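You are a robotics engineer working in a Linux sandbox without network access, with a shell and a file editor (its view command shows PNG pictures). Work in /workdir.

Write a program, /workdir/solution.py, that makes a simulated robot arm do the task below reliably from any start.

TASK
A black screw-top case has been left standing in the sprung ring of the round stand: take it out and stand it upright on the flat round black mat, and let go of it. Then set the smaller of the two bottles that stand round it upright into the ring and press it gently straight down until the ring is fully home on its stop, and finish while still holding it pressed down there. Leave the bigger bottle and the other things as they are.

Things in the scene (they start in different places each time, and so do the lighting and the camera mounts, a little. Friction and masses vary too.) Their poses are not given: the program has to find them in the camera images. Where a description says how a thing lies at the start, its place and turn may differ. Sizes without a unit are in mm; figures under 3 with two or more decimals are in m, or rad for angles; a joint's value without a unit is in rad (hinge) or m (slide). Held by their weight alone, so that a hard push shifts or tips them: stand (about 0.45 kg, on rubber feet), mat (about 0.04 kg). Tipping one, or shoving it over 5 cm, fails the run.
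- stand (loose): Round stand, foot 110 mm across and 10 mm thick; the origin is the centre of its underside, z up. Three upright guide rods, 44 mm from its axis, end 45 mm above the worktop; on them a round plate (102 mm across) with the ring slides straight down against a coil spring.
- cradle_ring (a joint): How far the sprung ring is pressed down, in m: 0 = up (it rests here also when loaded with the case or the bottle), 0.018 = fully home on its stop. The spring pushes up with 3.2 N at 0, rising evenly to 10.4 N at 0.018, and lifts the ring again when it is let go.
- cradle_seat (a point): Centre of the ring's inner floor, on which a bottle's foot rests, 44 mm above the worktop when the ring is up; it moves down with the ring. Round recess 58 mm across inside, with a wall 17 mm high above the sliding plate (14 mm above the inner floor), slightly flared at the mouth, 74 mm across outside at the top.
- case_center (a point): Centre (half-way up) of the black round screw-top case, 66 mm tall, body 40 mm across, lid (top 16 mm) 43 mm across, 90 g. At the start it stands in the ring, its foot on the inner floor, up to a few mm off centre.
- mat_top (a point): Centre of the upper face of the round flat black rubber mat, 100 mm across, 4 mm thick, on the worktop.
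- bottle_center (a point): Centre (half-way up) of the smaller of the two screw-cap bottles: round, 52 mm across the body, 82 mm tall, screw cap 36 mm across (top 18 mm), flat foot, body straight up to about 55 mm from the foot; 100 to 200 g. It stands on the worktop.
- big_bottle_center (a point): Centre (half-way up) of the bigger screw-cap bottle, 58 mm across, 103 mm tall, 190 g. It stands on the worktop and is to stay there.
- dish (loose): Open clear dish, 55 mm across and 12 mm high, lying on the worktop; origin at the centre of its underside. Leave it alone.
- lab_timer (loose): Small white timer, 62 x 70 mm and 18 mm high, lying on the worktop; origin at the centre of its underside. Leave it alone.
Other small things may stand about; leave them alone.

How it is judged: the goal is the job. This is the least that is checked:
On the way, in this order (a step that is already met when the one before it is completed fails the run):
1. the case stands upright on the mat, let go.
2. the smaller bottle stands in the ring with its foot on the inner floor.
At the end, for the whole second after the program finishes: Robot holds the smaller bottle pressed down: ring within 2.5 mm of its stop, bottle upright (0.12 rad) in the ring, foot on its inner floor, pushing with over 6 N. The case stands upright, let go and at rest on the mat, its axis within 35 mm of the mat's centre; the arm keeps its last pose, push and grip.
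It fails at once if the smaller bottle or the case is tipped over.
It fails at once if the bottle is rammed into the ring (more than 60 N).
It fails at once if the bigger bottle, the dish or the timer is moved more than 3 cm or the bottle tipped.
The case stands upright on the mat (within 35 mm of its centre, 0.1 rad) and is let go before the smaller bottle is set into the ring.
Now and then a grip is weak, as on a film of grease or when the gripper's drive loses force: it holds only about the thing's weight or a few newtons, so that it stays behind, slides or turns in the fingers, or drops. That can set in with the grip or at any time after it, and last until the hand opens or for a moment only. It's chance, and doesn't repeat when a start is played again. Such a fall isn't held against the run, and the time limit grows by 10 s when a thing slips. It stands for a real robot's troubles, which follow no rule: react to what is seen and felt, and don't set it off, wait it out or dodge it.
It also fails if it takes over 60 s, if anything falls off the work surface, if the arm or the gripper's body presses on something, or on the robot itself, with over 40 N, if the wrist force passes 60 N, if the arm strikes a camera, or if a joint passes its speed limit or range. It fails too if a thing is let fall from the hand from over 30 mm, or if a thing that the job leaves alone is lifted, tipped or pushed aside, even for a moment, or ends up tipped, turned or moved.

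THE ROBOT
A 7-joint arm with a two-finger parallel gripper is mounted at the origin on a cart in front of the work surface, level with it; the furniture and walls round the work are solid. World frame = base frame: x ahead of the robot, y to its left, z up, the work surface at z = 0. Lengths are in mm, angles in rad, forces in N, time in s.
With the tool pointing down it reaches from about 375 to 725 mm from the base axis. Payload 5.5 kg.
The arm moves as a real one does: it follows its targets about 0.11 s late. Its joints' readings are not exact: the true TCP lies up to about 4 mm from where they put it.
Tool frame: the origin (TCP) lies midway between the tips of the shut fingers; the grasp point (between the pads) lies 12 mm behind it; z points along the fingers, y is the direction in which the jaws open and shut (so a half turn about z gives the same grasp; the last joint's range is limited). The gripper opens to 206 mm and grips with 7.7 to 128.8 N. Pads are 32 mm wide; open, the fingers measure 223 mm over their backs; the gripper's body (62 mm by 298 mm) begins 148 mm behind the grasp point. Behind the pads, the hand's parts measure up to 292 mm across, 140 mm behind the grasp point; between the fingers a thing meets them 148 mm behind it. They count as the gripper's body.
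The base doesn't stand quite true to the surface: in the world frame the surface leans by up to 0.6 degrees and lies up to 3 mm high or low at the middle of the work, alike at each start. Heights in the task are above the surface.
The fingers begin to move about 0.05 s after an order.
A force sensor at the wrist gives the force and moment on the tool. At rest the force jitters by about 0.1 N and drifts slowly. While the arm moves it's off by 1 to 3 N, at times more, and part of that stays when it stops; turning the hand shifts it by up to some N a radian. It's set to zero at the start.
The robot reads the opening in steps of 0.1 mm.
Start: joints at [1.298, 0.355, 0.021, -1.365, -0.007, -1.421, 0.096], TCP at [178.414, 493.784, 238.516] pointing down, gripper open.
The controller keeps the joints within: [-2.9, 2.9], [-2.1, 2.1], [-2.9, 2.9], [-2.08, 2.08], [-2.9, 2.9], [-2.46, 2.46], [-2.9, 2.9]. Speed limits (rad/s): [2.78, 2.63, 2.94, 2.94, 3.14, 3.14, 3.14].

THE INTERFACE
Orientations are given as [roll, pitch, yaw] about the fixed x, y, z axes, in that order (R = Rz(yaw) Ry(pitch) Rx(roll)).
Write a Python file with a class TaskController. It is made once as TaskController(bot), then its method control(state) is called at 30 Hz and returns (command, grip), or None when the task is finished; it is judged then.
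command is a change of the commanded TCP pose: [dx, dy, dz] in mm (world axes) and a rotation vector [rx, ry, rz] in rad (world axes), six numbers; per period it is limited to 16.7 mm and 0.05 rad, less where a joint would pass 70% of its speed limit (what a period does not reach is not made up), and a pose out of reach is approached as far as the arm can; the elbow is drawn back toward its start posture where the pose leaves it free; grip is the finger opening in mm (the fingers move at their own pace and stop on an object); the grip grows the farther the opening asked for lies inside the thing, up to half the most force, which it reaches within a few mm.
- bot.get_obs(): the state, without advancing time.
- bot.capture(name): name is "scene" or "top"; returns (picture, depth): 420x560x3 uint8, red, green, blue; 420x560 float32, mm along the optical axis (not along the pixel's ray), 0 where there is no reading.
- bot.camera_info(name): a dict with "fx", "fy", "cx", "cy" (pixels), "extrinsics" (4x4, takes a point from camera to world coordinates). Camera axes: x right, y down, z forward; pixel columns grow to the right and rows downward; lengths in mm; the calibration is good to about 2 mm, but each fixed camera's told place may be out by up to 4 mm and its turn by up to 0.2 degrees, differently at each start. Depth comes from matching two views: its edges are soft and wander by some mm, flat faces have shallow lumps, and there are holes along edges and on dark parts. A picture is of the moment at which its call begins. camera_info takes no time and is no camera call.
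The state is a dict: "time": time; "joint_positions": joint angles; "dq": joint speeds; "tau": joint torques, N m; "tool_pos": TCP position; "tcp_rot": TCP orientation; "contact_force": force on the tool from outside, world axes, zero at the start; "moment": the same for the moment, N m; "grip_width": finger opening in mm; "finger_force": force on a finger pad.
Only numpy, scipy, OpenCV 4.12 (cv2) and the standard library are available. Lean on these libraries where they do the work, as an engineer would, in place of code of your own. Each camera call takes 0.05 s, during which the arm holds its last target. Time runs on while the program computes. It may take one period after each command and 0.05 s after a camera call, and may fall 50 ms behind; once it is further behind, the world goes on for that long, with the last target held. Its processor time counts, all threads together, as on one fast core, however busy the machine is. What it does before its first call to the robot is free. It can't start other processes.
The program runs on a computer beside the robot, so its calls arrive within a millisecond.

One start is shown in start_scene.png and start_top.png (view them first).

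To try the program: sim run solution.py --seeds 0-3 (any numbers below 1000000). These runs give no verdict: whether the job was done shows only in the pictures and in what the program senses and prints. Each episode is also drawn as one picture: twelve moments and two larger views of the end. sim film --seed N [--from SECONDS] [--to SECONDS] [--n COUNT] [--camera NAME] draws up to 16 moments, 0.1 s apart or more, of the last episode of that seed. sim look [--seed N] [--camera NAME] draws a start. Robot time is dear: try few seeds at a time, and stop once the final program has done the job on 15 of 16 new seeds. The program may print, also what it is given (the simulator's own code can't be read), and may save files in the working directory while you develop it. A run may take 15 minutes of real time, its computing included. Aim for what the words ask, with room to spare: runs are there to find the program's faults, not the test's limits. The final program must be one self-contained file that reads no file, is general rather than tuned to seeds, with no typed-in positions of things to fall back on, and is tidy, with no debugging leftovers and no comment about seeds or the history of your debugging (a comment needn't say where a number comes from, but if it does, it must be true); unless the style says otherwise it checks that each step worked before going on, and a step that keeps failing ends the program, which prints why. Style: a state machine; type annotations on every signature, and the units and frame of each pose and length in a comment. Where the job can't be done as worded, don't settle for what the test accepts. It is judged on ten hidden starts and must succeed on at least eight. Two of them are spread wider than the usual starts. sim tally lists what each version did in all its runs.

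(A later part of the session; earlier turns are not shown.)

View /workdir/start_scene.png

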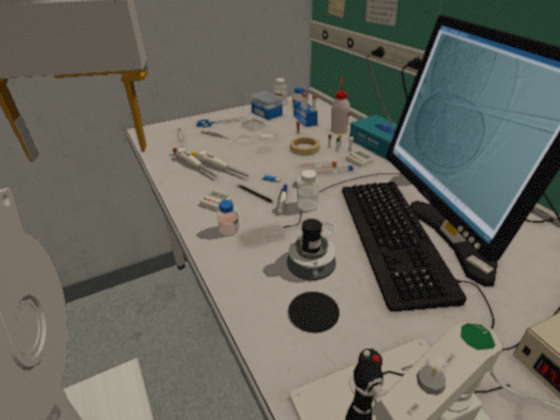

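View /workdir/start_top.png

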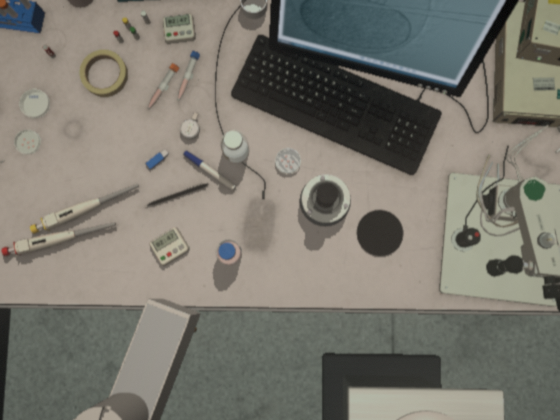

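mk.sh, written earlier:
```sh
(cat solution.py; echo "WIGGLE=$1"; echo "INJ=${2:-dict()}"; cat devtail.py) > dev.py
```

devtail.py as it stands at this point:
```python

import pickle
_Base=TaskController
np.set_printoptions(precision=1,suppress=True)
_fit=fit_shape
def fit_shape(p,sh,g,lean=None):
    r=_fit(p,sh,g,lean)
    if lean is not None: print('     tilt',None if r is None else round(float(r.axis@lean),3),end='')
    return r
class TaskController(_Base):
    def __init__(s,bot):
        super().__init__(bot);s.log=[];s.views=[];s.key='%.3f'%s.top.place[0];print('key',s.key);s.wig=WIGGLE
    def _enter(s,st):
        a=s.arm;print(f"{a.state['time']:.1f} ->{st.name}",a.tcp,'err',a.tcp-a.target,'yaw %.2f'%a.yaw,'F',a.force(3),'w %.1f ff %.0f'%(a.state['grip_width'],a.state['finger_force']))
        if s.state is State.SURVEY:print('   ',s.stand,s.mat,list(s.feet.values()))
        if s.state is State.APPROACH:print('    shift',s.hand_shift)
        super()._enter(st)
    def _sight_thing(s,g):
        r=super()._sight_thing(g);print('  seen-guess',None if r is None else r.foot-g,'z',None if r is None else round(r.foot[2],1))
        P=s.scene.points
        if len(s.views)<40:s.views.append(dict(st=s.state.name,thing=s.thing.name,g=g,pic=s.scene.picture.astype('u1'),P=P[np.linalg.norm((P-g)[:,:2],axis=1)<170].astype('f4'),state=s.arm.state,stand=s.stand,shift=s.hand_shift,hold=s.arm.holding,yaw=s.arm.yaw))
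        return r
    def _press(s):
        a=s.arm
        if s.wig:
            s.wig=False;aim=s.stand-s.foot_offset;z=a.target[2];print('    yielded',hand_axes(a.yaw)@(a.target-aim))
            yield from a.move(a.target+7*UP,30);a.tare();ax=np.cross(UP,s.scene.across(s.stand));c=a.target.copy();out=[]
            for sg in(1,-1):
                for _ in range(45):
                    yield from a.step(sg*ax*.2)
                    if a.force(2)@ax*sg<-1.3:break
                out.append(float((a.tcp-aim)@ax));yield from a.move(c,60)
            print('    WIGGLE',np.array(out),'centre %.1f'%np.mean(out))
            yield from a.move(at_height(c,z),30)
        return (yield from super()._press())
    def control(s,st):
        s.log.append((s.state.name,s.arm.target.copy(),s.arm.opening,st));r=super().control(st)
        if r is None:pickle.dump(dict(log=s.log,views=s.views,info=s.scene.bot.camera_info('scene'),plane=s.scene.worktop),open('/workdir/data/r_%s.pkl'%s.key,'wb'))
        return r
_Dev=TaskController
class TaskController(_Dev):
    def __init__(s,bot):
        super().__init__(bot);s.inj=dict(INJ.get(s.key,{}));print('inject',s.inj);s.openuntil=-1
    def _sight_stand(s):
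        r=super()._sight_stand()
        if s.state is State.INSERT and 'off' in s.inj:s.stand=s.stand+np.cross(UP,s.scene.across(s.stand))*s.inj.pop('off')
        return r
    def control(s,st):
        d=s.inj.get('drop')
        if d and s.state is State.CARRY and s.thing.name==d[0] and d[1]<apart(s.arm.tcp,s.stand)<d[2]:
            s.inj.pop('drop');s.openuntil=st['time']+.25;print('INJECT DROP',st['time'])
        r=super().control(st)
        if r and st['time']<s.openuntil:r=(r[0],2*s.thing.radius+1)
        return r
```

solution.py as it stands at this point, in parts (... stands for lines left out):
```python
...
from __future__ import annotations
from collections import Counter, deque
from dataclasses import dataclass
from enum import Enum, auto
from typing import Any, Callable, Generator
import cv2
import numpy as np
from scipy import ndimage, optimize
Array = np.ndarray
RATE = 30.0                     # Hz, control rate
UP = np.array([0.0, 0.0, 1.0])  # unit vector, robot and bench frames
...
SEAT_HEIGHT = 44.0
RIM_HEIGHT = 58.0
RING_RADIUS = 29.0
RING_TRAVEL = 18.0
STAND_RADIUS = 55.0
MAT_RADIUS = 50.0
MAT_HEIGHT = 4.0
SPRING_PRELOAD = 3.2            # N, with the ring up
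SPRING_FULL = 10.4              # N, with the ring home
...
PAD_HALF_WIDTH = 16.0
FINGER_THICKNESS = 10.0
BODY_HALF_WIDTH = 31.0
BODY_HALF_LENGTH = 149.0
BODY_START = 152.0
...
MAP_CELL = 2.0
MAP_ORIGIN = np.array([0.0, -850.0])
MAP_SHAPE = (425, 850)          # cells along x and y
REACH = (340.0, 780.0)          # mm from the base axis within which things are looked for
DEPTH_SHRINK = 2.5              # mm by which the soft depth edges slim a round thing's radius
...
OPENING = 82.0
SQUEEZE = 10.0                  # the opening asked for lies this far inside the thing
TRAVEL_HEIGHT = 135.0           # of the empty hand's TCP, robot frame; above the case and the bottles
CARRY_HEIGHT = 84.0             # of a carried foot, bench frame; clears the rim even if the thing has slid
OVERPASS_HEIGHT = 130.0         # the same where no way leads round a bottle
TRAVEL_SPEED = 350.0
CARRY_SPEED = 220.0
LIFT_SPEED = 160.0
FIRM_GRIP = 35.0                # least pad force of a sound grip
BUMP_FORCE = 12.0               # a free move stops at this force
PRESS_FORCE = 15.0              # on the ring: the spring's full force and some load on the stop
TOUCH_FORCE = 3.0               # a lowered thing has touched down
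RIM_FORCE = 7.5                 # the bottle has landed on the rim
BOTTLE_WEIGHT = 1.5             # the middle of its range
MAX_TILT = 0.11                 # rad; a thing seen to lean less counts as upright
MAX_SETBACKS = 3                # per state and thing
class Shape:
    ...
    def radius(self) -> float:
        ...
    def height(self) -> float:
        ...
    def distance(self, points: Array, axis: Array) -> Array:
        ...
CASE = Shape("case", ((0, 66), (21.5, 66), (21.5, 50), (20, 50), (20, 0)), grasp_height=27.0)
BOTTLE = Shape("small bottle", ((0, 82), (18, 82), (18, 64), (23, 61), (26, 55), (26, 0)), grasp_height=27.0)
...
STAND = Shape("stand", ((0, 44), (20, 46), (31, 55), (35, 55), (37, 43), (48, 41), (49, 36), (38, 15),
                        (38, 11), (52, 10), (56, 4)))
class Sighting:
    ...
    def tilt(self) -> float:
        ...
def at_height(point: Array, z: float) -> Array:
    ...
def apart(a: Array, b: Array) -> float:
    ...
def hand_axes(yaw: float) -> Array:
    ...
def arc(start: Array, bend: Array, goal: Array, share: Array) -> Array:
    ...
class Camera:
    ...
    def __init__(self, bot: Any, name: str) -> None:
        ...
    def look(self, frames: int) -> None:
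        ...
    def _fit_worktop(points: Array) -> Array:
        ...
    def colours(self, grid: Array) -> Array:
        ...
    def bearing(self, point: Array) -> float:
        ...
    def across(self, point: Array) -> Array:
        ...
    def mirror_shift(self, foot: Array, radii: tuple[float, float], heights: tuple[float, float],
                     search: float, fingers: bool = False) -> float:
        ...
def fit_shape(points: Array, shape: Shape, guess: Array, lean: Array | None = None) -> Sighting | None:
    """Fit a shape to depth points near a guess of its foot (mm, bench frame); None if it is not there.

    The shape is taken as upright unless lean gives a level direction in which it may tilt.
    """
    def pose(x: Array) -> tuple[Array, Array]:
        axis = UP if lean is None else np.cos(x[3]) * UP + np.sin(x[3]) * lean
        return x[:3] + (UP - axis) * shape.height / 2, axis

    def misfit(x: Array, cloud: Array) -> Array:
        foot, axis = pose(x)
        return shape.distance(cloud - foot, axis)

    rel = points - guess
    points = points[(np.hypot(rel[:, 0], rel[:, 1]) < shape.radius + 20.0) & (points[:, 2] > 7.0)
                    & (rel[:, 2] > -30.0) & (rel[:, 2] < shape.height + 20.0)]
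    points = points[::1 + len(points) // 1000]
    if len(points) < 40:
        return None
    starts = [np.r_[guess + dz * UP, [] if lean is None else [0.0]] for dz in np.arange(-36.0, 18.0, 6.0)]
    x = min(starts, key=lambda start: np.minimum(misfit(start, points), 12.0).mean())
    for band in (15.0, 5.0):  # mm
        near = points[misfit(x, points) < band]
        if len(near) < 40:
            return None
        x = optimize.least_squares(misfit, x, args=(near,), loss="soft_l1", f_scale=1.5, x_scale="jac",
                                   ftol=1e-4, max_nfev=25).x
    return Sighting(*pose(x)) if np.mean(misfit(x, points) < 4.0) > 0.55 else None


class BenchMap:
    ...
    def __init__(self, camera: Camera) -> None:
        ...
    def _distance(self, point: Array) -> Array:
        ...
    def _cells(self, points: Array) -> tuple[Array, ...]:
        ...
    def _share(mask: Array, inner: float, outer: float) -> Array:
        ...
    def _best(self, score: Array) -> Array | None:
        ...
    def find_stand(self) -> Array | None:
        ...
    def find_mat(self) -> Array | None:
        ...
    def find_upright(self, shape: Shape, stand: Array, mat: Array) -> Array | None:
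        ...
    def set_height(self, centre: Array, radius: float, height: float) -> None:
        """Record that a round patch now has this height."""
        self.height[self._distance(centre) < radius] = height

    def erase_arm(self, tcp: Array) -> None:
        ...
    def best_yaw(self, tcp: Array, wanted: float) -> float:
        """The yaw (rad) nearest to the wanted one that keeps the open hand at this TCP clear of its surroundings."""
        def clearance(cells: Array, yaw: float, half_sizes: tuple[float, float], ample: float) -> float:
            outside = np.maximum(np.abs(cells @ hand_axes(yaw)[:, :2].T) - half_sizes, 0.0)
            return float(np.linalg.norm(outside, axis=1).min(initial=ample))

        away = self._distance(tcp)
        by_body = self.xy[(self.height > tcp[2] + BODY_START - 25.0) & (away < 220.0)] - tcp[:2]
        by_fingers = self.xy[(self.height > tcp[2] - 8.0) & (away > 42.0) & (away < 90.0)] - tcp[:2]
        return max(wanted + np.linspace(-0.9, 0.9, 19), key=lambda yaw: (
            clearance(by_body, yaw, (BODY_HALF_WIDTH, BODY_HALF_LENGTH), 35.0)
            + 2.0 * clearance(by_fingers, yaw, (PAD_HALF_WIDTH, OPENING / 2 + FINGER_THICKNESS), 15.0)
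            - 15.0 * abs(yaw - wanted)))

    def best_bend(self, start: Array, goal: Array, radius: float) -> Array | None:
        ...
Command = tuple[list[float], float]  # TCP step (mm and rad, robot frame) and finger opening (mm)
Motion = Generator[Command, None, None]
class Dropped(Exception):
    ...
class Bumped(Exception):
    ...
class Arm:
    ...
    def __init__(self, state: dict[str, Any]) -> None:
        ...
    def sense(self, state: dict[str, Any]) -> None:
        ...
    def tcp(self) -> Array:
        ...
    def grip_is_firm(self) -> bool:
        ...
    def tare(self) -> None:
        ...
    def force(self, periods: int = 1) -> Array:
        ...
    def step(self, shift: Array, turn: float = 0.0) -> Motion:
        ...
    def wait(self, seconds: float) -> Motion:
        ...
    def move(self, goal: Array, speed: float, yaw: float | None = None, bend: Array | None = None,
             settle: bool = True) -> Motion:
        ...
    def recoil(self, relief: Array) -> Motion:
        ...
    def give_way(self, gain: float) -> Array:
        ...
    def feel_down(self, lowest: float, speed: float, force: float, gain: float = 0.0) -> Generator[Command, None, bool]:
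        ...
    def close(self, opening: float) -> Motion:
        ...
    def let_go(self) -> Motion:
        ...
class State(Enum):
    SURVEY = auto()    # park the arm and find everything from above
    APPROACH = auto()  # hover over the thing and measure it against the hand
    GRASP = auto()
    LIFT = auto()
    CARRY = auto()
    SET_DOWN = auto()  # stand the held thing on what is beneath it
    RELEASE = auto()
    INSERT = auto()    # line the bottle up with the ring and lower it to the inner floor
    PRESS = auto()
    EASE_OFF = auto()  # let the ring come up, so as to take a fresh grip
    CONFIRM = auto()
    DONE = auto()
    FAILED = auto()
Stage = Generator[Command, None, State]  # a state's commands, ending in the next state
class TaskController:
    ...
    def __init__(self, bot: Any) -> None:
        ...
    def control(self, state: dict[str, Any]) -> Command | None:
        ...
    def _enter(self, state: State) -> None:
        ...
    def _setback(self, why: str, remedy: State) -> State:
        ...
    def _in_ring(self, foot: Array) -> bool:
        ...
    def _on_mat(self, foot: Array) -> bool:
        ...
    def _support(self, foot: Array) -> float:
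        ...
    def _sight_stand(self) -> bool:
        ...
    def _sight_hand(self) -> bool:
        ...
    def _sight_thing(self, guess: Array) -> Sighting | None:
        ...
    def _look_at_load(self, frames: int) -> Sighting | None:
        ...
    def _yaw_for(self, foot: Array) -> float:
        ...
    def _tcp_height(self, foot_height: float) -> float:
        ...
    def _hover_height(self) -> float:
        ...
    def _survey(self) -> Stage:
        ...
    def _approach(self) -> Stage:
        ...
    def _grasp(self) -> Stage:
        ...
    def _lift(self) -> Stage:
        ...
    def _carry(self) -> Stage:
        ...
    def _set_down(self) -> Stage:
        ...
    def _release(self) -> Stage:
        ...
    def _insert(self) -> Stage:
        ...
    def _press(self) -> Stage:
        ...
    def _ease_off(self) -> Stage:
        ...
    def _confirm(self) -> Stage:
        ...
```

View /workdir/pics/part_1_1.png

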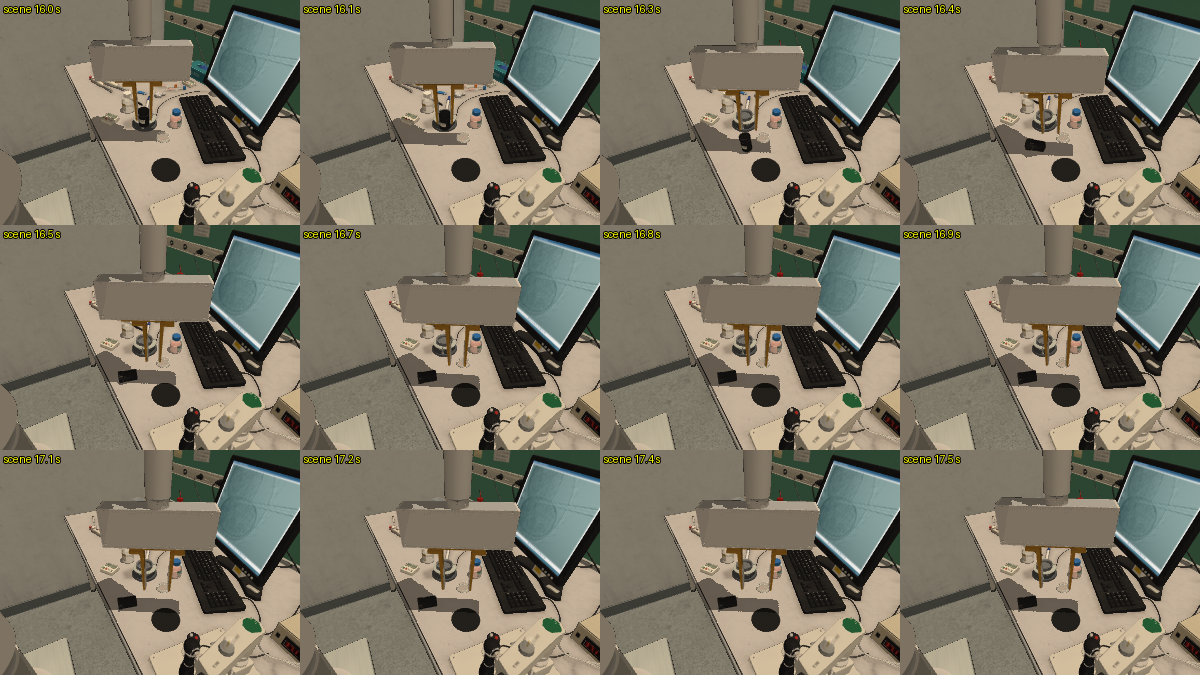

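```bash
cd /workdir; ls; sim tally; sed -n '/^# -* motion/,$p' solution.py
```

```text
data
dev.py
devtail.py
grab.py
mk.sh
p1.py
p2.py
part1.py
pics
probe.py
rec.py
solution.py
start_scene.png
start_top.png
t1.py
t2.py
t3.py
t4.py
v.py
v2.py
version 1, grab.py: 6 runs, on seeds 0-5; peak wrist force 0 N, highest fall 0 mm, largest shift of a thing to be left alone 0 mm
version 2, probe.py: 1 runs, on seeds 0; peak wrist force 29 N, highest fall 0 mm, largest shift of a thing to be left alone 0 mm
version 3, dev.py: 4 runs, on seeds 1-4; peak wrist force 20 N, highest fall 0 mm, largest shift of a thing to be left alone 0 mm
version 4, dev.py: 2 runs, on seeds 0-1; peak wrist force 12 N, highest fall 60 mm, largest shift of a thing to be left alone 0 mm
The program as it stands hasn't run.
# ---------------------------------------------------------------- motion

Command = tuple[list[float], float]  # TCP step (mm and rad, robot frame) and finger opening (mm)
Motion = Generator[Command, None, None]


class Dropped(Exception):
    """The thing has left the fingers."""


class Bumped(Exception):
    """A free move has met something."""


class Arm:
    """Motions of the hand, fingers down, as generators of one command per period; places in mm, robot frame."""

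    def __init__(self, state: dict[str, Any]) -> None:
        self.state = state
        self.forces = deque([np.array(state["contact_force"])], maxlen=6)  # N, robot frame
        self.zero = np.zeros(3)                                            # N, the reading when touching nothing
        self.target = np.array(state["tool_pos"], dtype=float)             # commanded TCP
        self.yaw = float(state["tcp_rot"][2])                              # rad, commanded
        self.opening = OPENING                                             # mm, commanded
        self.holding = False

    def sense(self, state: dict[str, Any]) -> None:
        self.state = state
        self.forces.append(np.array(state["contact_force"]))

    @property
    def tcp(self) -> Array:
        return np.array(self.state["tool_pos"])

    @property
    def grip_is_firm(self) -> bool:
        return self.state["finger_force"] > FIRM_GRIP

    def tare(self) -> None:
        self.zero = np.mean(self.forces, axis=0)

    def force(self, periods: int = 1) -> Array:
        """Force on the tool since the last tare (N, robot frame), averaged over the last periods."""
        return np.mean(list(self.forces)[-periods:], axis=0) - self.zero

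    def step(self, shift: Array, turn: float = 0.0) -> Motion:
        """One period: shift the target (mm) and turn it about the vertical (rad)."""
        self.target = self.target + shift
        self.yaw += turn
        yield [*shift, 0.0, 0.0, turn], self.opening
        if self.holding and self.state["grip_width"] < self.opening + 1.0:
            self.holding = False
            raise Dropped

    def wait(self, seconds: float) -> Motion:
        for _ in range(round(seconds * RATE)):
            yield from self.step(np.zeros(3))

    def move(self, goal: Array, speed: float, yaw: float | None = None, bend: Array | None = None,
             settle: bool = True) -> Motion:
        """Minimum-jerk move with about this top speed (mm/s), straight or along an arc."""
        bend = np.zeros(3) if bend is None else bend
        turn = 0.0 if yaw is None else yaw - self.yaw
        length = np.linalg.norm(goal - self.target) + np.linalg.norm(bend)
        seconds = max(1.875 * length / speed, np.sqrt(length / 150.0), 1.5 * abs(turn), 0.1)
        phase = np.linspace(0.0, 1.0, int(seconds * RATE) + 2)
        share = phase ** 3 * (10.0 - 15.0 * phase + 6.0 * phase ** 2)
        before = np.linalg.norm(self.force(3))
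        for point, advance in zip(arc(self.target, bend, goal, share[1:]), np.diff(share)):
            yield from self.step(point - self.target, turn * advance)
            if np.linalg.norm(self.force()) > before + BUMP_FORCE:
                yield from self.recoil(2.0 * self.force() / np.linalg.norm(self.force()))
                raise Bumped
        if settle:
            yield from self.wait(0.3)
            for _ in range(10):
                if np.linalg.norm(self.tcp - self.target) < 1.2:
                    break
                yield from self.step(np.zeros(3))

    def recoil(self, relief: Array) -> Motion:
        """Draw the target back to where the lagging hand is now, and on by relief (mm)."""
        back = self.tcp + relief - self.target
        periods = 1 + int(np.linalg.norm(back) / 12.0)
        for _ in range(periods):
            yield from self.step(back / periods)

    def give_way(self, gain: float) -> Array:
        """Level shift (mm) for one period that yields to a side force, at a gain in mm/N."""
        side = at_height(self.force(2), 0.0)
        size = float(np.linalg.norm(side))
        return side / max(size, 1e-6) * gain * np.clip(size - 0.8, 0.0, 3.0)

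    def feel_down(self, lowest: float, speed: float, force: float, gain: float = 0.0) -> Generator[Command, None, bool]:
        """Lower the TCP at speed (mm/s) to the lowest height; stop, and return True, on meeting the force (N)."""
        while self.force()[2] < force:
            if self.target[2] < lowest + 0.01:
                return False
            yield from self.step(self.give_way(gain) - min(speed / RATE, self.target[2] - lowest) * UP)
        yield from self.step(min(0.1 * speed, max(self.tcp[2] - self.target[2], 0.0)) * UP)
        return True

    def close(self, opening: float) -> Motion:
        """Close the fingers gently to an opening in mm."""
        for self.opening in np.linspace(self.opening, opening, 2 + int(abs(opening - self.opening) / 2.5))[1:]:
            yield from self.step(np.zeros(3))
        yield from self.wait(0.17)

    def let_go(self) -> Motion:
        """Open the fingers, slowly for as long as the thing still clings to a pad."""
        self.holding = False
        while self.opening < OPENING:
            clinging = 0.2 < self.state["finger_force"] < 5.0
            self.opening = min(self.opening + (0.4 if clinging else 2.5), OPENING)
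            yield from self.step(np.zeros(3))


# ---------------------------------------------------------------- task

class State(Enum):
    SURVEY = auto()    # park the arm and find everything from above
    APPROACH = auto()  # hover over the thing and measure it against the hand
    GRASP = auto()
    LIFT = auto()
    CARRY = auto()
    SET_DOWN = auto()  # stand the held thing on what is beneath it
    RELEASE = auto()
    INSERT = auto()    # line the bottle up with the ring and lower it to the inner floor
    PRESS = auto()
    EASE_OFF = auto()  # let the ring come up, so as to take a fresh grip
    CONFIRM = auto()
    DONE = auto()
    FAILED = auto()


Stage = Generator[Command, None, State]  # a state's commands, ending in the next state


class TaskController:
    """State machine that handles the case and then the bottle, checking each step by camera and by force."""

    def __init__(self, bot: Any) -> None:
        cv2.setNumThreads(1)
        self.top, self.scene = Camera(bot, "top"), Camera(bot, "scene")
        self.arm = Arm(bot.get_obs())
        self.park, self.park_yaw = self.arm.target, self.arm.yaw  # mm and rad, robot frame
        self.map: BenchMap | None = None
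        self.thing = CASE              # the one being handled
        self.feet: dict[Shape, Array] = {}  # where the case and the bottle last stood; mm, bench frame
        self.stand = np.zeros(3)       # centre of its underside; mm, bench frame; set by the survey
        self.mat = np.zeros(3)         # the same for the mat
        self.hand_shift = np.zeros(3)  # mm; bench frame = robot frame + hand_shift
        self.foot_offset = np.zeros(3)  # mm; held foot in the bench frame = TCP in the robot frame + foot_offset
        self.setbacks: Counter[tuple[State, Shape]] = Counter()
        self.stages: dict[State, Callable[[], Stage]] = {
            State.SURVEY: self._survey, State.APPROACH: self._approach, State.GRASP: self._grasp,
            State.LIFT: self._lift, State.CARRY: self._carry, State.SET_DOWN: self._set_down,
            State.RELEASE: self._release, State.INSERT: self._insert, State.PRESS: self._press,
            State.EASE_OFF: self._ease_off, State.CONFIRM: self._confirm}
        self.state = State.SURVEY
        self.stage = self._survey()

    def control(self, state: dict[str, Any]) -> Command | None:
        self.arm.sense(state)
        while self.state in self.stages:
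            try:
                return next(self.stage)
            except StopIteration as end:
                self._enter(end.value)
            except Dropped:
                self._enter(self._setback("it has slipped out of the fingers", State.SURVEY))
            except Bumped:
                self._enter(self._setback("the hand met something", State.CARRY if self.arm.holding else State.SURVEY))
        return None

    def _enter(self, state: State) -> None:
        self.state = state
        if state in self.stages:
            self.stage = self.stages[state]()

    def _setback(self, why: str, remedy: State) -> State:
        """Report a failed step; go on with the remedy unless the step keeps failing."""
        self.setbacks[self.state, self.thing] += 1
        given_up = self.setbacks[self.state, self.thing] > MAX_SETBACKS
        print(f"{self.arm.state['time']:.1f} s, {self.state.name} ({self.thing.name}): {why}; "
              + ("this keeps failing, so the job is given up" if given_up else f"going to {remedy.name}"))
        return State.FAILED if given_up else remedy

    # ---- measurements in the scene camera's last view

    def _in_ring(self, foot: Array) -> bool:
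        """Whether a foot (mm, bench frame) is in or over the ring."""
        return apart(foot, self.stand) < RING_RADIUS

    def _on_mat(self, foot: Array) -> bool:
        """Whether the case's foot (mm, bench frame) is wholly on or over the mat."""
        return apart(foot, self.mat) < MAT_RADIUS - CASE.radius - 3.0

    def _support(self, foot: Array) -> float:
        """Height of what lies beneath a foot; mm, bench frame."""
        if self._in_ring(foot):
            return SEAT_HEIGHT
        return MAT_HEIGHT if apart(foot, self.mat) < MAT_RADIUS else 0.0

    def _sight_stand(self) -> bool:
        """Refine the stand's place: range from the depth, side from the picture."""
        points = self.scene.points
        outside_ring = np.linalg.norm(points[:, :2] - self.stand[:2], axis=1) > RING_RADIUS - 3.0
        seen = fit_shape(points[outside_ring & (points[:, 2] < RIM_HEIGHT + 2.0)], STAND, self.stand)
        if seen is None:
            return False
        foot = at_height(seen.foot, 0.0)
        self.stand = foot + self.scene.across(foot) * self.scene.mirror_shift(foot, (30.0, 58.0), (-30.0, 60.0), 5.0)
        return True

    def _sight_hand(self) -> bool:
        """Measure hand_shift: range from the flat face of the gripper's body, side from the two fingers."""
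        tcp, normal = self.arm.tcp, hand_axes(self.arm.yaw)[0]
        local = (self.scene.points - tcp) @ np.vstack([hand_axes(self.arm.yaw), UP]).T
        face = local[np.all(np.abs(local - [-BODY_HALF_WIDTH, 0.0, 220.0]) < [20.0, 110.0, 30.0], axis=1), 0]
        if len(face) < 200:
            return False
        side = self.scene.mirror_shift(tcp, (10.0, 60.0), (25.0, 100.0), 16.0, fingers=True)
        self.hand_shift = np.linalg.solve([normal, self.scene.across(tcp), UP],
                                          [np.median(face) + BODY_HALF_WIDTH, side, 0.0])
        return True

    def _sight_thing(self, guess: Array) -> Sighting | None:
        """Find the thing in work near a guess of its foot (mm, bench frame), leaving out the fingers and the stand."""
        points, (forward, jaws) = self.scene.points, hand_axes(self.arm.yaw)
        keep = (np.linalg.norm(points[:, :2] - self.stand[:2], axis=1) > STAND_RADIUS + 4.0) \
            | (points[:, 2] > min(RIM_HEIGHT, guess[2] + RIM_HEIGHT - SEAT_HEIGHT if self._in_ring(guess) else np.inf) + 3.0)
        if self.arm.holding:
            keep &= np.abs((points - self.arm.tcp - self.hand_shift) @ jaws) < self.thing.radius - 6.0
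        seen = fit_shape(points[keep], self.thing, guess, lean=forward)
        if seen is not None and seen.tilt < MAX_TILT:
            seen = fit_shape(points[keep], self.thing, seen.foot)
        if seen is None:
            return None
        outer = self.thing.radius + (FINGER_THICKNESS if self.arm.holding else 0.0) + 3.0
        side = self.scene.mirror_shift(seen.foot, (12.0, outer), (20.0, self.thing.height + 10.0), 5.0)
        return Sighting(seen.foot + side * self.scene.across(seen.foot), seen.axis)

    def _look_at_load(self, frames: int) -> Sighting | None:
        """Take a new view of the held thing and note where it now sits in the hand."""
        self.scene.look(frames)
        self.arm.sense(self.scene.bot.get_obs())
        seen = self._sight_thing(self.arm.tcp + self.foot_offset)
        if seen is not None:
            self.foot_offset = seen.foot - self.arm.tcp
        return seen

    def _yaw_for(self, foot: Array) -> float:
        """Yaw (rad) for the thing standing at foot (mm, bench frame); best if the camera sees between the fingers."""
        return self.map.best_yaw(foot + self.thing.grasp_height * UP, self.scene.bearing(foot))

    def _tcp_height(self, foot_height: float) -> float:
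        """TCP height (mm, robot frame) that puts the held foot at a height (mm, bench frame)."""
        return foot_height - self.foot_offset[2]

    def _hover_height(self) -> float:
        """TCP height (mm, robot frame) at which the empty hand passes over all the loose things."""
        return max([TRAVEL_HEIGHT, *(foot[2] + shape.height + 22.0 for shape, foot in self.feet.items())])

    # ---- states

    def _survey(self) -> Stage:
        arm = self.arm
        if apart(arm.target, self.park) > 1.0:
            yield from arm.let_go()
            yield from arm.move(at_height(arm.target, max(arm.target[2], TRAVEL_HEIGHT + 20.0)), LIFT_SPEED, settle=False)
            yield from arm.move(self.park, TRAVEL_SPEED, self.park_yaw)
        self.top.look(4)
        self.scene.look(3)
        self.map = BenchMap(self.top)
        self.map.erase_arm(arm.tcp)
        stand, mat = self.map.find_stand(), self.map.find_mat()
        if stand is None or mat is None:
            return self._setback("the stand or the mat cannot be found", State.SURVEY)
        self.stand = stand
        if not self._sight_stand():
            return self._setback("the scene camera does not show the stand", State.SURVEY)
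        self.map.xy += (self.stand - stand)[:2]  # from here on the bench frame is the scene camera's
        self.mat = mat + self.stand - stand
        for shape in (CASE, BOTTLE):
            foot = self.map.find_upright(shape, self.stand, self.mat)
            if foot is None:
                return self._setback(f"the {shape.name} is nowhere to be seen standing upright", State.SURVEY)
            self.feet[shape] = foot
        self.map.set_height(self.stand, STAND_RADIUS, SEAT_HEIGHT)
        self.thing = BOTTLE if self._on_mat(self.feet[CASE]) else CASE
        return State.APPROACH

    def _approach(self) -> Stage:
        foot = self.feet[self.thing]
        yield from self.arm.move(at_height(foot - self.hand_shift, self._hover_height()), TRAVEL_SPEED,
                                 self._yaw_for(foot))
        self.scene.look(3)
        self.arm.sense(self.scene.bot.get_obs())
        seen = self._sight_thing(foot)
        if seen is None or not self._sight_hand():
            return self._setback("it is not seen beneath the hand", State.SURVEY)
        self.feet[self.thing] = at_height(seen.foot, self._support(seen.foot))
        return State.GRASP

    def _grasp(self) -> Stage:
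        arm, foot, across = self.arm, self.feet[self.thing], 2.0 * self.thing.radius
        yield from arm.move(foot - self.hand_shift + self.thing.grasp_height * UP, LIFT_SPEED)
        arm.tare()
        yield from arm.close(across - SQUEEZE)
        if abs(arm.state["grip_width"] - across + 2.0) > 4.0 or not arm.grip_is_firm:
            return self._setback("the fingers have no firm hold", State.RELEASE)
        arm.holding = True
        self.foot_offset = foot - arm.tcp
        if self.thing is BOTTLE and self._in_ring(foot):
            arm.zero = arm.zero - BOTTLE_WEIGHT * UP  # the ring already bears it
            return State.PRESS
        return State.LIFT

    def _lift(self) -> Stage:
        arm, grasped = self.arm, self.foot_offset[2]
        yield from arm.move(arm.target + 12.0 * UP, 50.0)
        seen = self._look_at_load(2)
        if seen is None or self.foot_offset[2] < grasped - 5.0 or not arm.grip_is_firm:
            return self._setback("it does not come up with the hand", State.SET_DOWN)
        if not self._in_ring(seen.foot):
            self.map.set_height(seen.foot, self.thing.radius + 16.0, 0.0)
        return State.CARRY

    def _carry(self) -> Stage:
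        arm = self.arm
        goal = self.mat + MAT_HEIGHT * UP if self.thing is CASE else self.stand + SEAT_HEIGHT * UP
        bend = self.map.best_bend(at_height(arm.target + self.foot_offset, goal[2]), goal, self.thing.radius)
        height = self._tcp_height(OVERPASS_HEIGHT if bend is None else CARRY_HEIGHT)
        yaw = self._yaw_for(goal)
        yield from arm.move(at_height(arm.target, height), LIFT_SPEED, settle=False)
        if not arm.grip_is_firm and apart(arm.target + self.foot_offset, goal) > RING_RADIUS:
            return self._setback("the grip has weakened", State.SET_DOWN)
        yield from arm.move(at_height(goal - self.foot_offset, height), CARRY_SPEED, yaw, bend)
        return State.SET_DOWN if self.thing is CASE else State.INSERT

    def _set_down(self) -> Stage:
        arm = self.arm
        while True:
            seen = self._look_at_load(2)
            if seen is None:
                return self._setback("it is not seen in the hand", State.SET_DOWN)
            resting = self._support(seen.foot) + self.thing.radius * np.sin(seen.tilt)  # foot height, bench frame
            if seen.foot[2] < resting + 26.0:
                break
            yield from arm.move(at_height(arm.target, self._tcp_height(resting + 18.0)), LIFT_SPEED)
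        arm.tare()
        touched = (yield from arm.feel_down(self._tcp_height(resting + 3.0), 18.0, TOUCH_FORCE)) \
            or (yield from arm.feel_down(self._tcp_height(resting - 4.0), 5.0, TOUCH_FORCE))
        if not touched:  # fingers that slide feel no touch, so the camera has to tell
            seen = self._look_at_load(2)
            if seen is None or seen.foot[2] > resting + 3.0:
                return self._setback("it has not touched down", State.SET_DOWN)
        self.feet[self.thing] = at_height(seen.foot, self._support(seen.foot))
        return State.RELEASE

    def _release(self) -> Stage:
        arm = self.arm
        yield from arm.let_go()
        yield from arm.move(at_height(arm.target, self._hover_height()), CARRY_SPEED, settle=False)
        self.scene.look(2)
        seen = self._sight_thing(self.feet[self.thing])
        if seen is None or abs(seen.foot[2] - self._support(seen.foot)) > 5.0 or seen.tilt > 2.0 * MAX_TILT:
            return self._setback("it does not stand where it was let go", State.SURVEY)
        if self.thing is CASE and self._on_mat(seen.foot):
            self.map.set_height(seen.foot, CASE.radius, MAT_HEIGHT + CASE.height)
            self.thing = BOTTLE
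        return State.APPROACH

    def _insert(self) -> Stage:
        arm = self.arm
        seen = self._look_at_load(4)
        if seen is None or not self._sight_stand():
            return self._setback("the bottle and the ring are not both seen", State.CARRY)
        if seen.foot[2] < RIM_HEIGHT + 3.0:
            return self._setback("it has slid down in the fingers", State.CARRY)
        yield from arm.move(at_height(self.stand, RIM_HEIGHT + 5.0) - self.foot_offset, 60.0)
        arm.tare()
        # Seated, the foot takes the ring only a little way down; caught on the rim, it meets far more of the spring.
        if (yield from arm.feel_down(self._tcp_height(SEAT_HEIGHT - 3.0), 14.0, RIM_FORCE, gain=0.12)):
            return self._setback("it has caught on the rim", State.CARRY)
        self.feet[BOTTLE] = self.stand + SEAT_HEIGHT * UP
        if seen.tilt > MAX_TILT or -self.foot_offset[2] > BOTTLE.grasp_height + 15.0:
            return self._setback("it has shifted in the fingers", State.EASE_OFF)
        return State.PRESS

    def _press(self) -> Stage:
        arm, home = self.arm, self._tcp_height(SEAT_HEIGHT - RING_TRAVEL)
        while arm.force()[2] < SPRING_FULL + 2.5:
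            to_go = arm.tcp[2] - home
            spring = np.interp(to_go, [0.0, RING_TRAVEL - 1.0, RING_TRAVEL], [SPRING_FULL, SPRING_PRELOAD, 0.0])
            if not arm.grip_is_firm or arm.force(3)[2] < spring - 3.5 or to_go < -5.0:
                return self._setback("the fingers slide down the bottle", State.EASE_OFF)
            speed = 12.0 if arm.target[2] > home + 2.5 else 3.0  # mm/s
            yield from arm.step(arm.give_way(0.02) - speed / RATE * UP)
        yield from arm.step(0.2 * UP)  # takes back the lead of the target over the lagging hand
        for _ in range(18):
            excess = arm.force(2)[2] - PRESS_FORCE
            yield from arm.step(np.clip(0.005 * excess, -0.05, 0.1) * UP)
        return State.CONFIRM

    def _ease_off(self) -> Stage:
        arm = self.arm
        highest = arm.target[2] + RING_TRAVEL + 2.0
        while arm.force(2)[2] > SPRING_PRELOAD - 0.7 and arm.target[2] < highest:
            yield from arm.step(15.0 / RATE * UP)
        return State.RELEASE

    def _confirm(self) -> Stage:
        arm = self.arm
        seen = self._look_at_load(3)
        yield from arm.wait(0.1)
        if seen is None:
            return self._setback("it is not seen in the ring", State.CONFIRM)
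        if seen.foot[2] > SEAT_HEIGHT - RING_TRAVEL + 8.0 and arm.force(3)[2] > SPRING_FULL \
                and -self.foot_offset[2] > BOTTLE.grasp_height - 7.0:
            return self._setback("it presses on the rim, not on the inner floor", State.CARRY)
        if abs(seen.foot[2] - SEAT_HEIGHT + RING_TRAVEL) > 3.5 or seen.tilt > MAX_TILT:
            return self._setback("it does not stand upright with the ring home", State.EASE_OFF)
        if not arm.grip_is_firm or arm.force(3)[2] < SPRING_FULL + 1.0:
            return self._setback("the push has faded", State.PRESS)
        print(f"Done: the case stands on the mat, and the bottle holds the ring home with {arm.force(3)[2]:.0f} N.")
        return State.DONE
```

```bash
cd /workdir; python3 - <<'E'
s=open('solution.py').read()
def rep(a,b):
    global s
    assert s.count(a)==1,a
    s=s.replace(a,b)
rep('''            yield from self.wait(0.3)
            for _ in range(10):
                if np.linalg.norm(self.tcp - self.target) < 1.2:
                    break
                yield from self.step(np.zeros(3))
''','''            yield from self.settle()

    def settle(self) -> Motion:
        """Wait for the hand to arrive; if it stays short, the controller has cut the target at the edge of reach."""
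        yield from self.wait(0.3)
        for tolerance in np.linspace(1.1, 3.0, 25):  # mm
            if np.linalg.norm(self.tcp - self.target) < tolerance:
                return
            yield from self.step(np.zeros(3))
        self.target = self.tcp
''')
rep('''        keep = (np.linalg.norm(points[:, :2] - self.stand[:2], axis=1) > STAND_RADIUS + 4.0) \\
            | (points[:, 2] > min(RIM_HEIGHT, guess[2] + RIM_HEIGHT - SEAT_HEIGHT if self._in_ring(guess) else np.inf) + 3.0)
''','''        pressed = max(SEAT_HEIGHT - guess[2], 0.0) if self._in_ring(guess) else 0.0  # mm of the ring's travel
        beside_stand = np.linalg.norm(points[:, :2] - self.stand[:2], axis=1) > STAND_RADIUS + 4.0
        keep = beside_stand | (points[:, 2] > RIM_HEIGHT - pressed + 3.0)
''')
rep('''        while True:
            seen = self._look_at_load(2)
            if seen is None:
                return''','''        for _ in range(3):
            seen = self._look_at_load(2)
            if seen is None:
                yield from arm.wait(0.3)  # lets empty fingers shut, which shows a drop
                return''')
rep('''        if seen is None or not self._sight_stand():
''','''        if seen is None or not self._sight_stand():
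''')
a=s.index("        seen = self._look_at_load(3)\n");b=s.index("        if not arm.grip_is_firm or arm.force(3)[2] < SPRING_FULL + 1.0")
s=s[:a]+'''        grasped = self.foot_offset[2]
        seen = self._look_at_load(3)
        yield from arm.wait(0.1)
        if seen is None:
            return self._setback("it is not seen in the ring", State.CONFIRM)
        short = seen.foot[2] - (SEAT_HEIGHT - RING_TRAVEL)  # mm by which the foot is above its place
        if self.foot_offset[2] > grasped + 6.0:
            return self._setback("the fingers have slid down towards the rim", State.EASE_OFF)
        if short > 8.0:
            return self._setback("it presses on the rim, not on the inner floor", State.CARRY)
        if short > 2.5 or seen.tilt > MAX_TILT:
            return self._setback("it does not stand upright with the ring home", State.EASE_OFF)
'''+s[b:]
open('solution.py','w').write(s)

s=open('devtail.py').read()
s=s[:s.index('_Dev=TaskController')]+'''_Dev=TaskController
class TaskController(_Dev):
    def __init__(s,bot):
        super().__init__(bot);s.inj=dict(INJ.get(s.key,{}));print('inject',s.inj);s.openuntil=-1;s.weak=None
    def _sight_stand(s):
        r=super()._sight_stand()
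        if s.state is State.INSERT and s.inj.get('off'):s.stand=s.stand+np.cross(UP,s.scene.across(s.stand))*s.inj['off'].pop(0)
        return r
    def control(s,st):
        d=s.inj.get('drop')
        if d and s.state is State.CARRY and s.thing.name==d:
            s.inj.pop('drop');s.openuntil=st['time']+.8;print('INJECT DROP',st['time'])
        if 'weak' in s.inj and s.state is State.PRESS and s.arm.force()[2]>7:
            s.inj.pop('weak');s.weak=st['grip_width']+.5;print('INJECT WEAK',st['time'])
        if s.state is State.RELEASE:s.weak=None
        r=super().control(st)
        if r and st['time']<s.openuntil:r=(r[0],2*s.thing.radius+1)
        if r and s.weak:r=(r[0],s.weak)
        return r
'''
open('devtail.py','w').write(s)
E
sh mk.sh False "{'350.391':dict(off=[7,7,7],drop='small bottle'),'328.317':dict(off=[-11,-7,-7],weak=1)}"; sim run dev.py --seeds 0,5
```

```text
seed 0: ran (42.83 s, 1.17 s of it while the program computed)
  peaks (forces smoothed over 0.04 s; joint_speed as a share of its limit): {'wrist_N': 16.8, 'joint_speed': 0.32}
  printed:
    key 350.391
    inject {'off': [7, 7, 7], 'drop': 'small bottle'}
    0.0 ->APPROACH [178.2 493.4 238.1] err [0. 0. 0.] yaw 1.22 F [0. 0. 0.] w 205.5 ff 0
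        [510. 245.   0.] [618. 317.   0.] [array([512., 243.,  44.]), array([412.,  49.,   0.])]
         tilt 0.007  seen-guess [ 1.5  0.7 -0.1] z 43.9
    3.9 ->GRASP [512.1 243.5 134.5] err [ 0.   0.4 -0.5] yaw 1.06 F [ 0.1  0.  -0.2] w 82.0 ff 0
        shift [ 1.6 -1.2  0. ]
    5.8 ->LIFT [512.1 245.3  71.3] err [0.1 0.4 0.3] yaw 1.06 F [ 0.   0.1 -0.9] w 41.3 ff 64
         tilt 0.012  seen-guess [-0.3  0.4  1.6] z 58.2
    7.1 ->CARRY [513.3 246.   83.9] err [1.3 1.1 0.9] yaw 1.06 F [-0.1  0.2 -0.9] w 41.3 ff 64
    9.0 ->SET_DOWN [617.  318.4 109.5] err [ 0.2  0.2 -0.2] yaw 0.99 F [-0.3 -0.3 -0.6] w 41.3 ff 64
         tilt -0.019  seen-guess [-0.3 -0.7 -0.5] z 82.8
         tilt -0.006  seen-guess [0.3 1.5 0.3] z 22.3
    11.9 ->RELEASE [617.  318.7  29.9] err [0.2 0.5 0.4] yaw 0.99 F [-1.   0.4  6.5] w 41.3 ff 64
         tilt 0.015  seen-guess [-0.1  1.4  0.1] z 4.1
    13.5 ->APPROACH [618.5 319.8 134. ] err [ 1.7  1.5 -1. ] yaw 0.99 F [-0.   0.3  2.6] w 82.0 ff 0
         tilt 0.031  seen-guess [ 2.8 -0.7 -0.6] z -0.6
    15.8 ->GRASP [411.1  50.1 135.6] err [ 0.7 -0.1  0.6] yaw 1.04 F [0.1 0.1 0.6] w 82.0 ff 0
        shift [ 1.6 -1.7  0. ]
    18.1 ->LIFT [412.8  49.1  27.1] err [-0.5 -1.   0.1] yaw 1.04 F [ 0.   0.1 -1.7] w 50.0 ff 64
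         tilt -0.03  seen-guess [-0.   0.4 -1.6] z 11.2
    19.2 ->CARRY [414.1  50.8  39.9] err [0.8 0.7 0.9] yaw 1.04 F [ 0.  -0.1 -1.7] w 50.0 ff 64
    INJECT DROP 19.2917
    20.1 s, CARRY (small bottle): the grip has weakened; going to SET_DOWN
    20.1 ->SET_DOWN [415.1  50.8 113.2] err [1.8 0.7 0.5] yaw 1.04 F [ 0.5 -0.2  0.8] w 53.0 ff 0
         tilt 0.488  seen-guess [ -0.7  -2.9 -43.5] z 41.4
    20.3 s, SET_DOWN (small bottle): it has slipped out of the fingers; going to SURVEY
    20.3 ->SURVEY [414.   50.5 113.6] err [0.7 0.4 2. ] yaw 1.04 F [ 0.   0.1 -0.1] w 42.7 ff 0
    24.5 ->APPROACH [179.3 493.4 238.7] err [ 1.1 -0.   0.6] yaw 1.22 F [-0.4 -0.1  0.2] w 82.0 ff 0
        [510.1 245.2   0. ] [624.1 317.2   0. ] [array([624.1, 317.2,   4. ]), array([416.1,  53.2,   0. ])]
         tilt 0.024  seen-guess [-2.5 -1.1 -0.7] z -0.7
    28.6 ->GRASP [414.8  55.5 135.2] err [0.3 0.6 0.2] yaw 1.04 F [-0.  -0.1  0. ] w 82.0 ff 0
        shift [ 2.  -1.6  0. ]
    30.9 ->LIFT [412.1  54.1  27.7] err [0.5 0.4 0.7] yaw 1.04 F [ 0.6 -0.3  1.3] w 50.5 ff 64
         tilt -0.006  seen-guess [-0.1  0.4 -1.5] z 10.3
    31.8 ->CARRY [412.1  54.5  39.5] err [0.5 0.8 0.5] yaw 1.04 F [-0.   0.  -1.8] w 50.5 ff 64
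    35.2 ->INSERT [508.7 248.4 113.1] err [-0.1  1.6 -0. ] yaw 1.07 F [ 0.4 -0.4 -1.8] w 50.5 ff 64
         tilt 0.015  seen-guess [-0.3  0.8  1. ] z 84.9
    38.0 ->PRESS [511.1 250.4  70.5] err [0.3 0.8 1.4] yaw 1.07 F [-1.2 -2.9  6.9] w 50.5 ff 64
    41.3 ->CONFIRM [510.1 247.9  52.7] err [0.7 0.4 0.7] yaw 1.07 F [-2.2 -0.9 16.9] w 50.6 ff 64
         tilt 0.035  seen-guess [ 0.5 -0.   0.5] z 25.0
    Done: the case stands on the mat, and the bottle holds the ring home with 18 N.
    41.5 ->DONE [510.1 247.9  52.7] err [0.7 0.4 0.6] yaw 1.07 F [-2.7 -1.5 18.3] w 50.6 ff 64
seed 5: ran (45.85 s, 1.18 s of it while the program computed)
  peaks (forces smoothed over 0.04 s; joint_speed as a share of its limit): {'wrist_N': 20.43, 'joint_speed': 0.21}
  printed:
    key 328.317
    inject {'off': [-11, -7, -7], 'weak': 1}
    0.0 ->APPROACH [178.2 493.4 238.1] err [0. 0. 0.] yaw 1.22 F [0. 0. 0.] w 205.5 ff 0
        [455.1 214.8   0. ] [507.1  78.8   0. ] [array([451.1, 216.8,  44. ]), array([415.1, 388.8,   0. ])]
         tilt 0.025  seen-guess [-0.3 -3.   1. ] z 45.0
    3.5 ->GRASP [451.2 217.4 134.6] err [ 0.1  0.5 -0.4] yaw 1.12 F [-0.1 -0.1  0.3] w 82.0 ff 0
        shift [5.1 3.6 0. ]
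    5.4 ->LIFT [445.4 210.6  70.6] err [-0.3  0.4 -0.4] yaw 1.12 F [-0.1  0.2 -0.5] w 41.2 ff 69
         tilt 0.009  seen-guess [-0.8 -0.   0.1] z 57.5
    6.6 ->CARRY [447.  211.3  83.9] err [1.4 1.1 0.9] yaw 1.12 F [ 0.   0.  -1.3] w 41.2 ff 69
    8.9 ->SET_DOWN [503.2  76.7 110.1] err [ 0.7  1.1 -0.4] yaw 0.89 F [ 0.3 -0.  -1. ] w 41.2 ff 69
         tilt 0.015  seen-guess [ 0.9 -1.2  1.4] z 85.3
         tilt -0.008  seen-guess [ 0.2 -0.1 -0.2] z 21.9
    11.7 ->RELEASE [502.8  76.   29.6] err [0.3 0.4 0.3] yaw 0.89 F [-0.6  0.6  7. ] w 41.2 ff 69
         tilt 0.028  seen-guess [-0.9  0.7  0.1] z 4.1
    13.4 ->APPROACH [504.2  76.3 134.7] err [ 1.7  0.7 -0.3] yaw 0.89 F [0.1 0.5 1.9] w 82.0 ff 0
         tilt 0.025  seen-guess [-1.9 -2.6 -1.7] z -1.7
    15.9 ->GRASP [410.5 385.3 135.5] err [0.5 0.1 0.5] yaw 1.27 F [-0.  -0.1  0.6] w 82.0 ff 0
        shift [3.5 3.8 0. ]
    18.2 ->LIFT [409.9 382.8  27.3] err [0.2 0.5 0.3] yaw 1.27 F [-0.3 -0.3 -0.8] w 50.4 ff 64
         tilt 0.03  seen-guess [ 0.2  0.7 -0. ] z 12.3
    19.1 ->CARRY [410.  382.9  39.6] err [0.3 0.6 0.6] yaw 1.27 F [ 0.1  0.  -2. ] w 50.4 ff 64
    20.1 s, CARRY (small bottle): the grip has weakened; going to SET_DOWN
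    20.1 ->SET_DOWN [411.1 383.6 112.6] err [1.4 1.2 1.3] yaw 1.27 F [-0.2 -0.5 -0.3] w 50.3 ff 34
         tilt -0.004  seen-guess [ 0.4 -1.5 -0.5] z 84.9
         tilt 0.008  seen-guess [-0.1  2.5 -0.4] z 17.4
    23.3 ->RELEASE [409.9 382.8  27.8] err [0.2 0.4 0.3] yaw 1.27 F [-1.  -0.3  2.7] w 50.3 ff 34
         tilt 0.028  seen-guess [ 0.6 -0.6 -0.7] z -0.7
    24.8 ->APPROACH [409.  385.2 134.1] err [-0.6  2.8 -0.9] yaw 1.27 F [-0.1  0.4  2.5] w 82.0 ff 0
         tilt 0.047  seen-guess [ 0.5 -0.4 -1.3] z -1.3
    25.5 ->GRASP [409.3 383.4 134.9] err [-0.2 -0.1 -0.1] yaw 1.27 F [-0.2 -0.1  1.3] w 82.0 ff 0
        shift [3.1 4.1 0. ]
    27.8 ->LIFT [410.7 383.2  27.7] err [0.2 0.4 0.7] yaw 1.27 F [-1.5  0.6  9.6] w 50.0 ff 64
         tilt 0.012  seen-guess [ 0.4 -0.1 -0.8] z 10.7
    28.7 ->CARRY [410.7 383.3  39.1] err [0.2 0.4 0.1] yaw 1.27 F [-0.2  0.1 -1.9] w 50.0 ff 64
    31.9 ->INSERT [452.4 212.5 112.1] err [ 0.5  1.3 -0.3] yaw 1.11 F [ 0.2 -0.1 -1.8] w 50.0 ff 64
         tilt 0.027  seen-guess [ 0.8 -1.4  0.3] z 84.2
    34.9 ->PRESS [448.2 206.5  70.6] err [-0.1  0.2  1.4] yaw 1.11 F [1.7 3.4 6.3] w 50.0 ff 64
    INJECT WEAK 35.7417
    35.8 s, PRESS (small bottle): the fingers slide down the bottle; going to EASE_OFF
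    35.8 ->EASE_OFF [448.5 207.6  59.5] err [-0.3  0.4  1.5] yaw 1.11 F [-0.8  1.2  7.1] w 50.3 ff 26
    36.8 ->RELEASE [448.1 207.   71.5] err [-0.8 -0.2 -2. ] yaw 1.11 F [-0.9 -0.3  2.5] w 50.6 ff 8
         tilt 0.052  seen-guess [ 3.2  4.4 -0.1] z 43.9
    38.1 ->APPROACH [451.9 209.2 149.5] err [3.1 2.1 1.5] yaw 1.11 F [-0.3  0.5  3.3] w 82.0 ff 0
         tilt 0.033  seen-guess [ 3.2  4.7 -0.4] z 43.6
    39.2 ->GRASP [446.1 201.  147.9] err [-1.   0.3 -0.1] yaw 1.11 F [-0.2 -0.   1.6] w 82.0 ff 0
        shift [4.7 3.4 0. ]
    41.3 ->PRESS [448.8 206.6  71.6] err [0.2 0.4 0.6] yaw 1.11 F [ 0.5 -0.3  1.6] w 50.0 ff 64
    44.2 ->CONFIRM [449.  206.6  53.5] err [0.2 0.3 0.5] yaw 1.11 F [-0.1  0.6 16.1] w 50.0 ff 64
         tilt 0.027  seen-guess [ 0.3  0.2 -0.2] z 25.7
    Done: the case stands on the mat, and the bottle holds the ring home with 16 N.
    44.5 ->DONE [449.  206.6  53.5] err [0.2 0.3 0.5] yaw 1.11 F [ 0.1  0.7 15.7] w 50.0 ff 64
seed 0 drawn, picture: /workdir/pics/film_15_0.png
seed 5 drawn, picture: /workdir/pics/film_15_5.png
2 run
```

```bash
cd /workdir; python3 - <<'E'
s=open('solution.py').read()
def rep(a,b,n=1):
    global s
    assert s.count(a)==n,a
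    s=s.replace(a,b)
rep("FIRM_GRIP = 35.0","FIRM_GRIP = 50.0")
rep("self.scene.bot.get_obs()","self.bot.get_obs()",2)
rep("        cv2.setNumThreads(1)\n","        cv2.setNumThreads(1)\n        self.bot = bot\n")
rep('''    # ---- states
''','''    # ---- states; lengths in mm, feet in the bench frame, TCP places and heights in the robot frame
''')
rep('"""Record that a round patch now has this height."""','"""Record that a round patch now has this height (all in mm, bench frame)."""')
rep('''        """The yaw (rad) nearest to the wanted one that keeps the open hand at this TCP clear of its surroundings."""
        def clearance(cells: Array, yaw: float, half_sizes: tuple[float, float], ample: float) -> float:
''','''        """The yaw (rad) nearest to the wanted one that keeps the open hand at this TCP clear of its surroundings."""
        def clearance(cells: Array, yaw: float, half_sizes: tuple[float, float], ample: float) -> float:
            """Gap (mm, at most ample) from cells (mm from the TCP) to a box of half_sizes (mm, tool x and y)."""
''')
rep('''        def pose(x: Array)'''[4:]+''' -> tuple[Array, Array]:
''','''    def pose(x: Array) -> tuple[Array, Array]:
        """Foot (mm, bench frame) and unit axis for x: the upright foot and a tilt (rad) about the middle."""
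''')
open('solution.py','w').write(s)
import ast
for n in ast.walk(ast.parse(s)):
    if isinstance(n,ast.FunctionDef):
        assert n.returns and all(a.annotation or a.arg=='self' for a in n.args.args),n.name
print(max(map(len,s.splitlines())),len(s.splitlines()))
E
sim run solution.py --seeds 100-105
```

```text
122 793
seed 100: ran (28.78 s, 0.48 s of it while the program computed)
  peaks (forces smoothed over 0.04 s; joint_speed as a share of its limit): {'wrist_N': 21.49, 'joint_speed': 0.23}
  printed:
    Done: the case stands on the mat, and the bottle holds the ring home with 17 N.
seed 101: ran (29.24 s, 0.81 s of it while the program computed)
  peaks (forces smoothed over 0.04 s; joint_speed as a share of its limit): {'wrist_N': 15.91, 'joint_speed': 0.25}
  printed:
    Done: the case stands on the mat, and the bottle holds the ring home with 13 N.
seed 102: ran (32.03 s, 0.57 s of it while the program computed)
  peaks (forces smoothed over 0.04 s; joint_speed as a share of its limit): {'wrist_N': 17.48, 'joint_speed': 0.21}
  printed:
    Done: the case stands on the mat, and the bottle holds the ring home with 19 N.
seed 103: ran (36.51 s, 0.53 s of it while the program computed)
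  peaks (forces smoothed over 0.04 s; joint_speed as a share of its limit): {'wrist_N': 22.3, 'joint_speed': 0.22}
  printed:
    19.3 s, GRASP (small bottle): the fingers have no firm hold; going to RELEASE
    Done: the case stands on the mat, and the bottle holds the ring home with 18 N.
seed 104: ran (29.75 s, 0.82 s of it while the program computed)
  peaks (forces smoothed over 0.04 s; joint_speed as a share of its limit): {'wrist_N': 19.16, 'joint_speed': 0.22}
  printed:
    Done: the case stands on the mat, and the bottle holds the ring home with 20 N.
seed 105: ran (29.03 s, 0.8 s of it while the program computed)
  peaks (forces smoothed over 0.04 s; joint_speed as a share of its limit): {'wrist_N': 17.81, 'joint_speed': 0.26}
  printed:
    Done: the case stands on the mat, and the bottle holds the ring home with 18 N.
seed 100 drawn, picture: /workdir/pics/film_21_100.png
seed 101 drawn, picture: /workdir/pics/film_21_101.png
seed 102 drawn, picture: /workdir/pics/film_21_102.png
seed 103 drawn, picture: /workdir/pics/film_21_103.png
seed 104 drawn, picture: /workdir/pics/film_21_104.png
seed 105 drawn, picture: /workdir/pics/film_21_105.png
6 run
```

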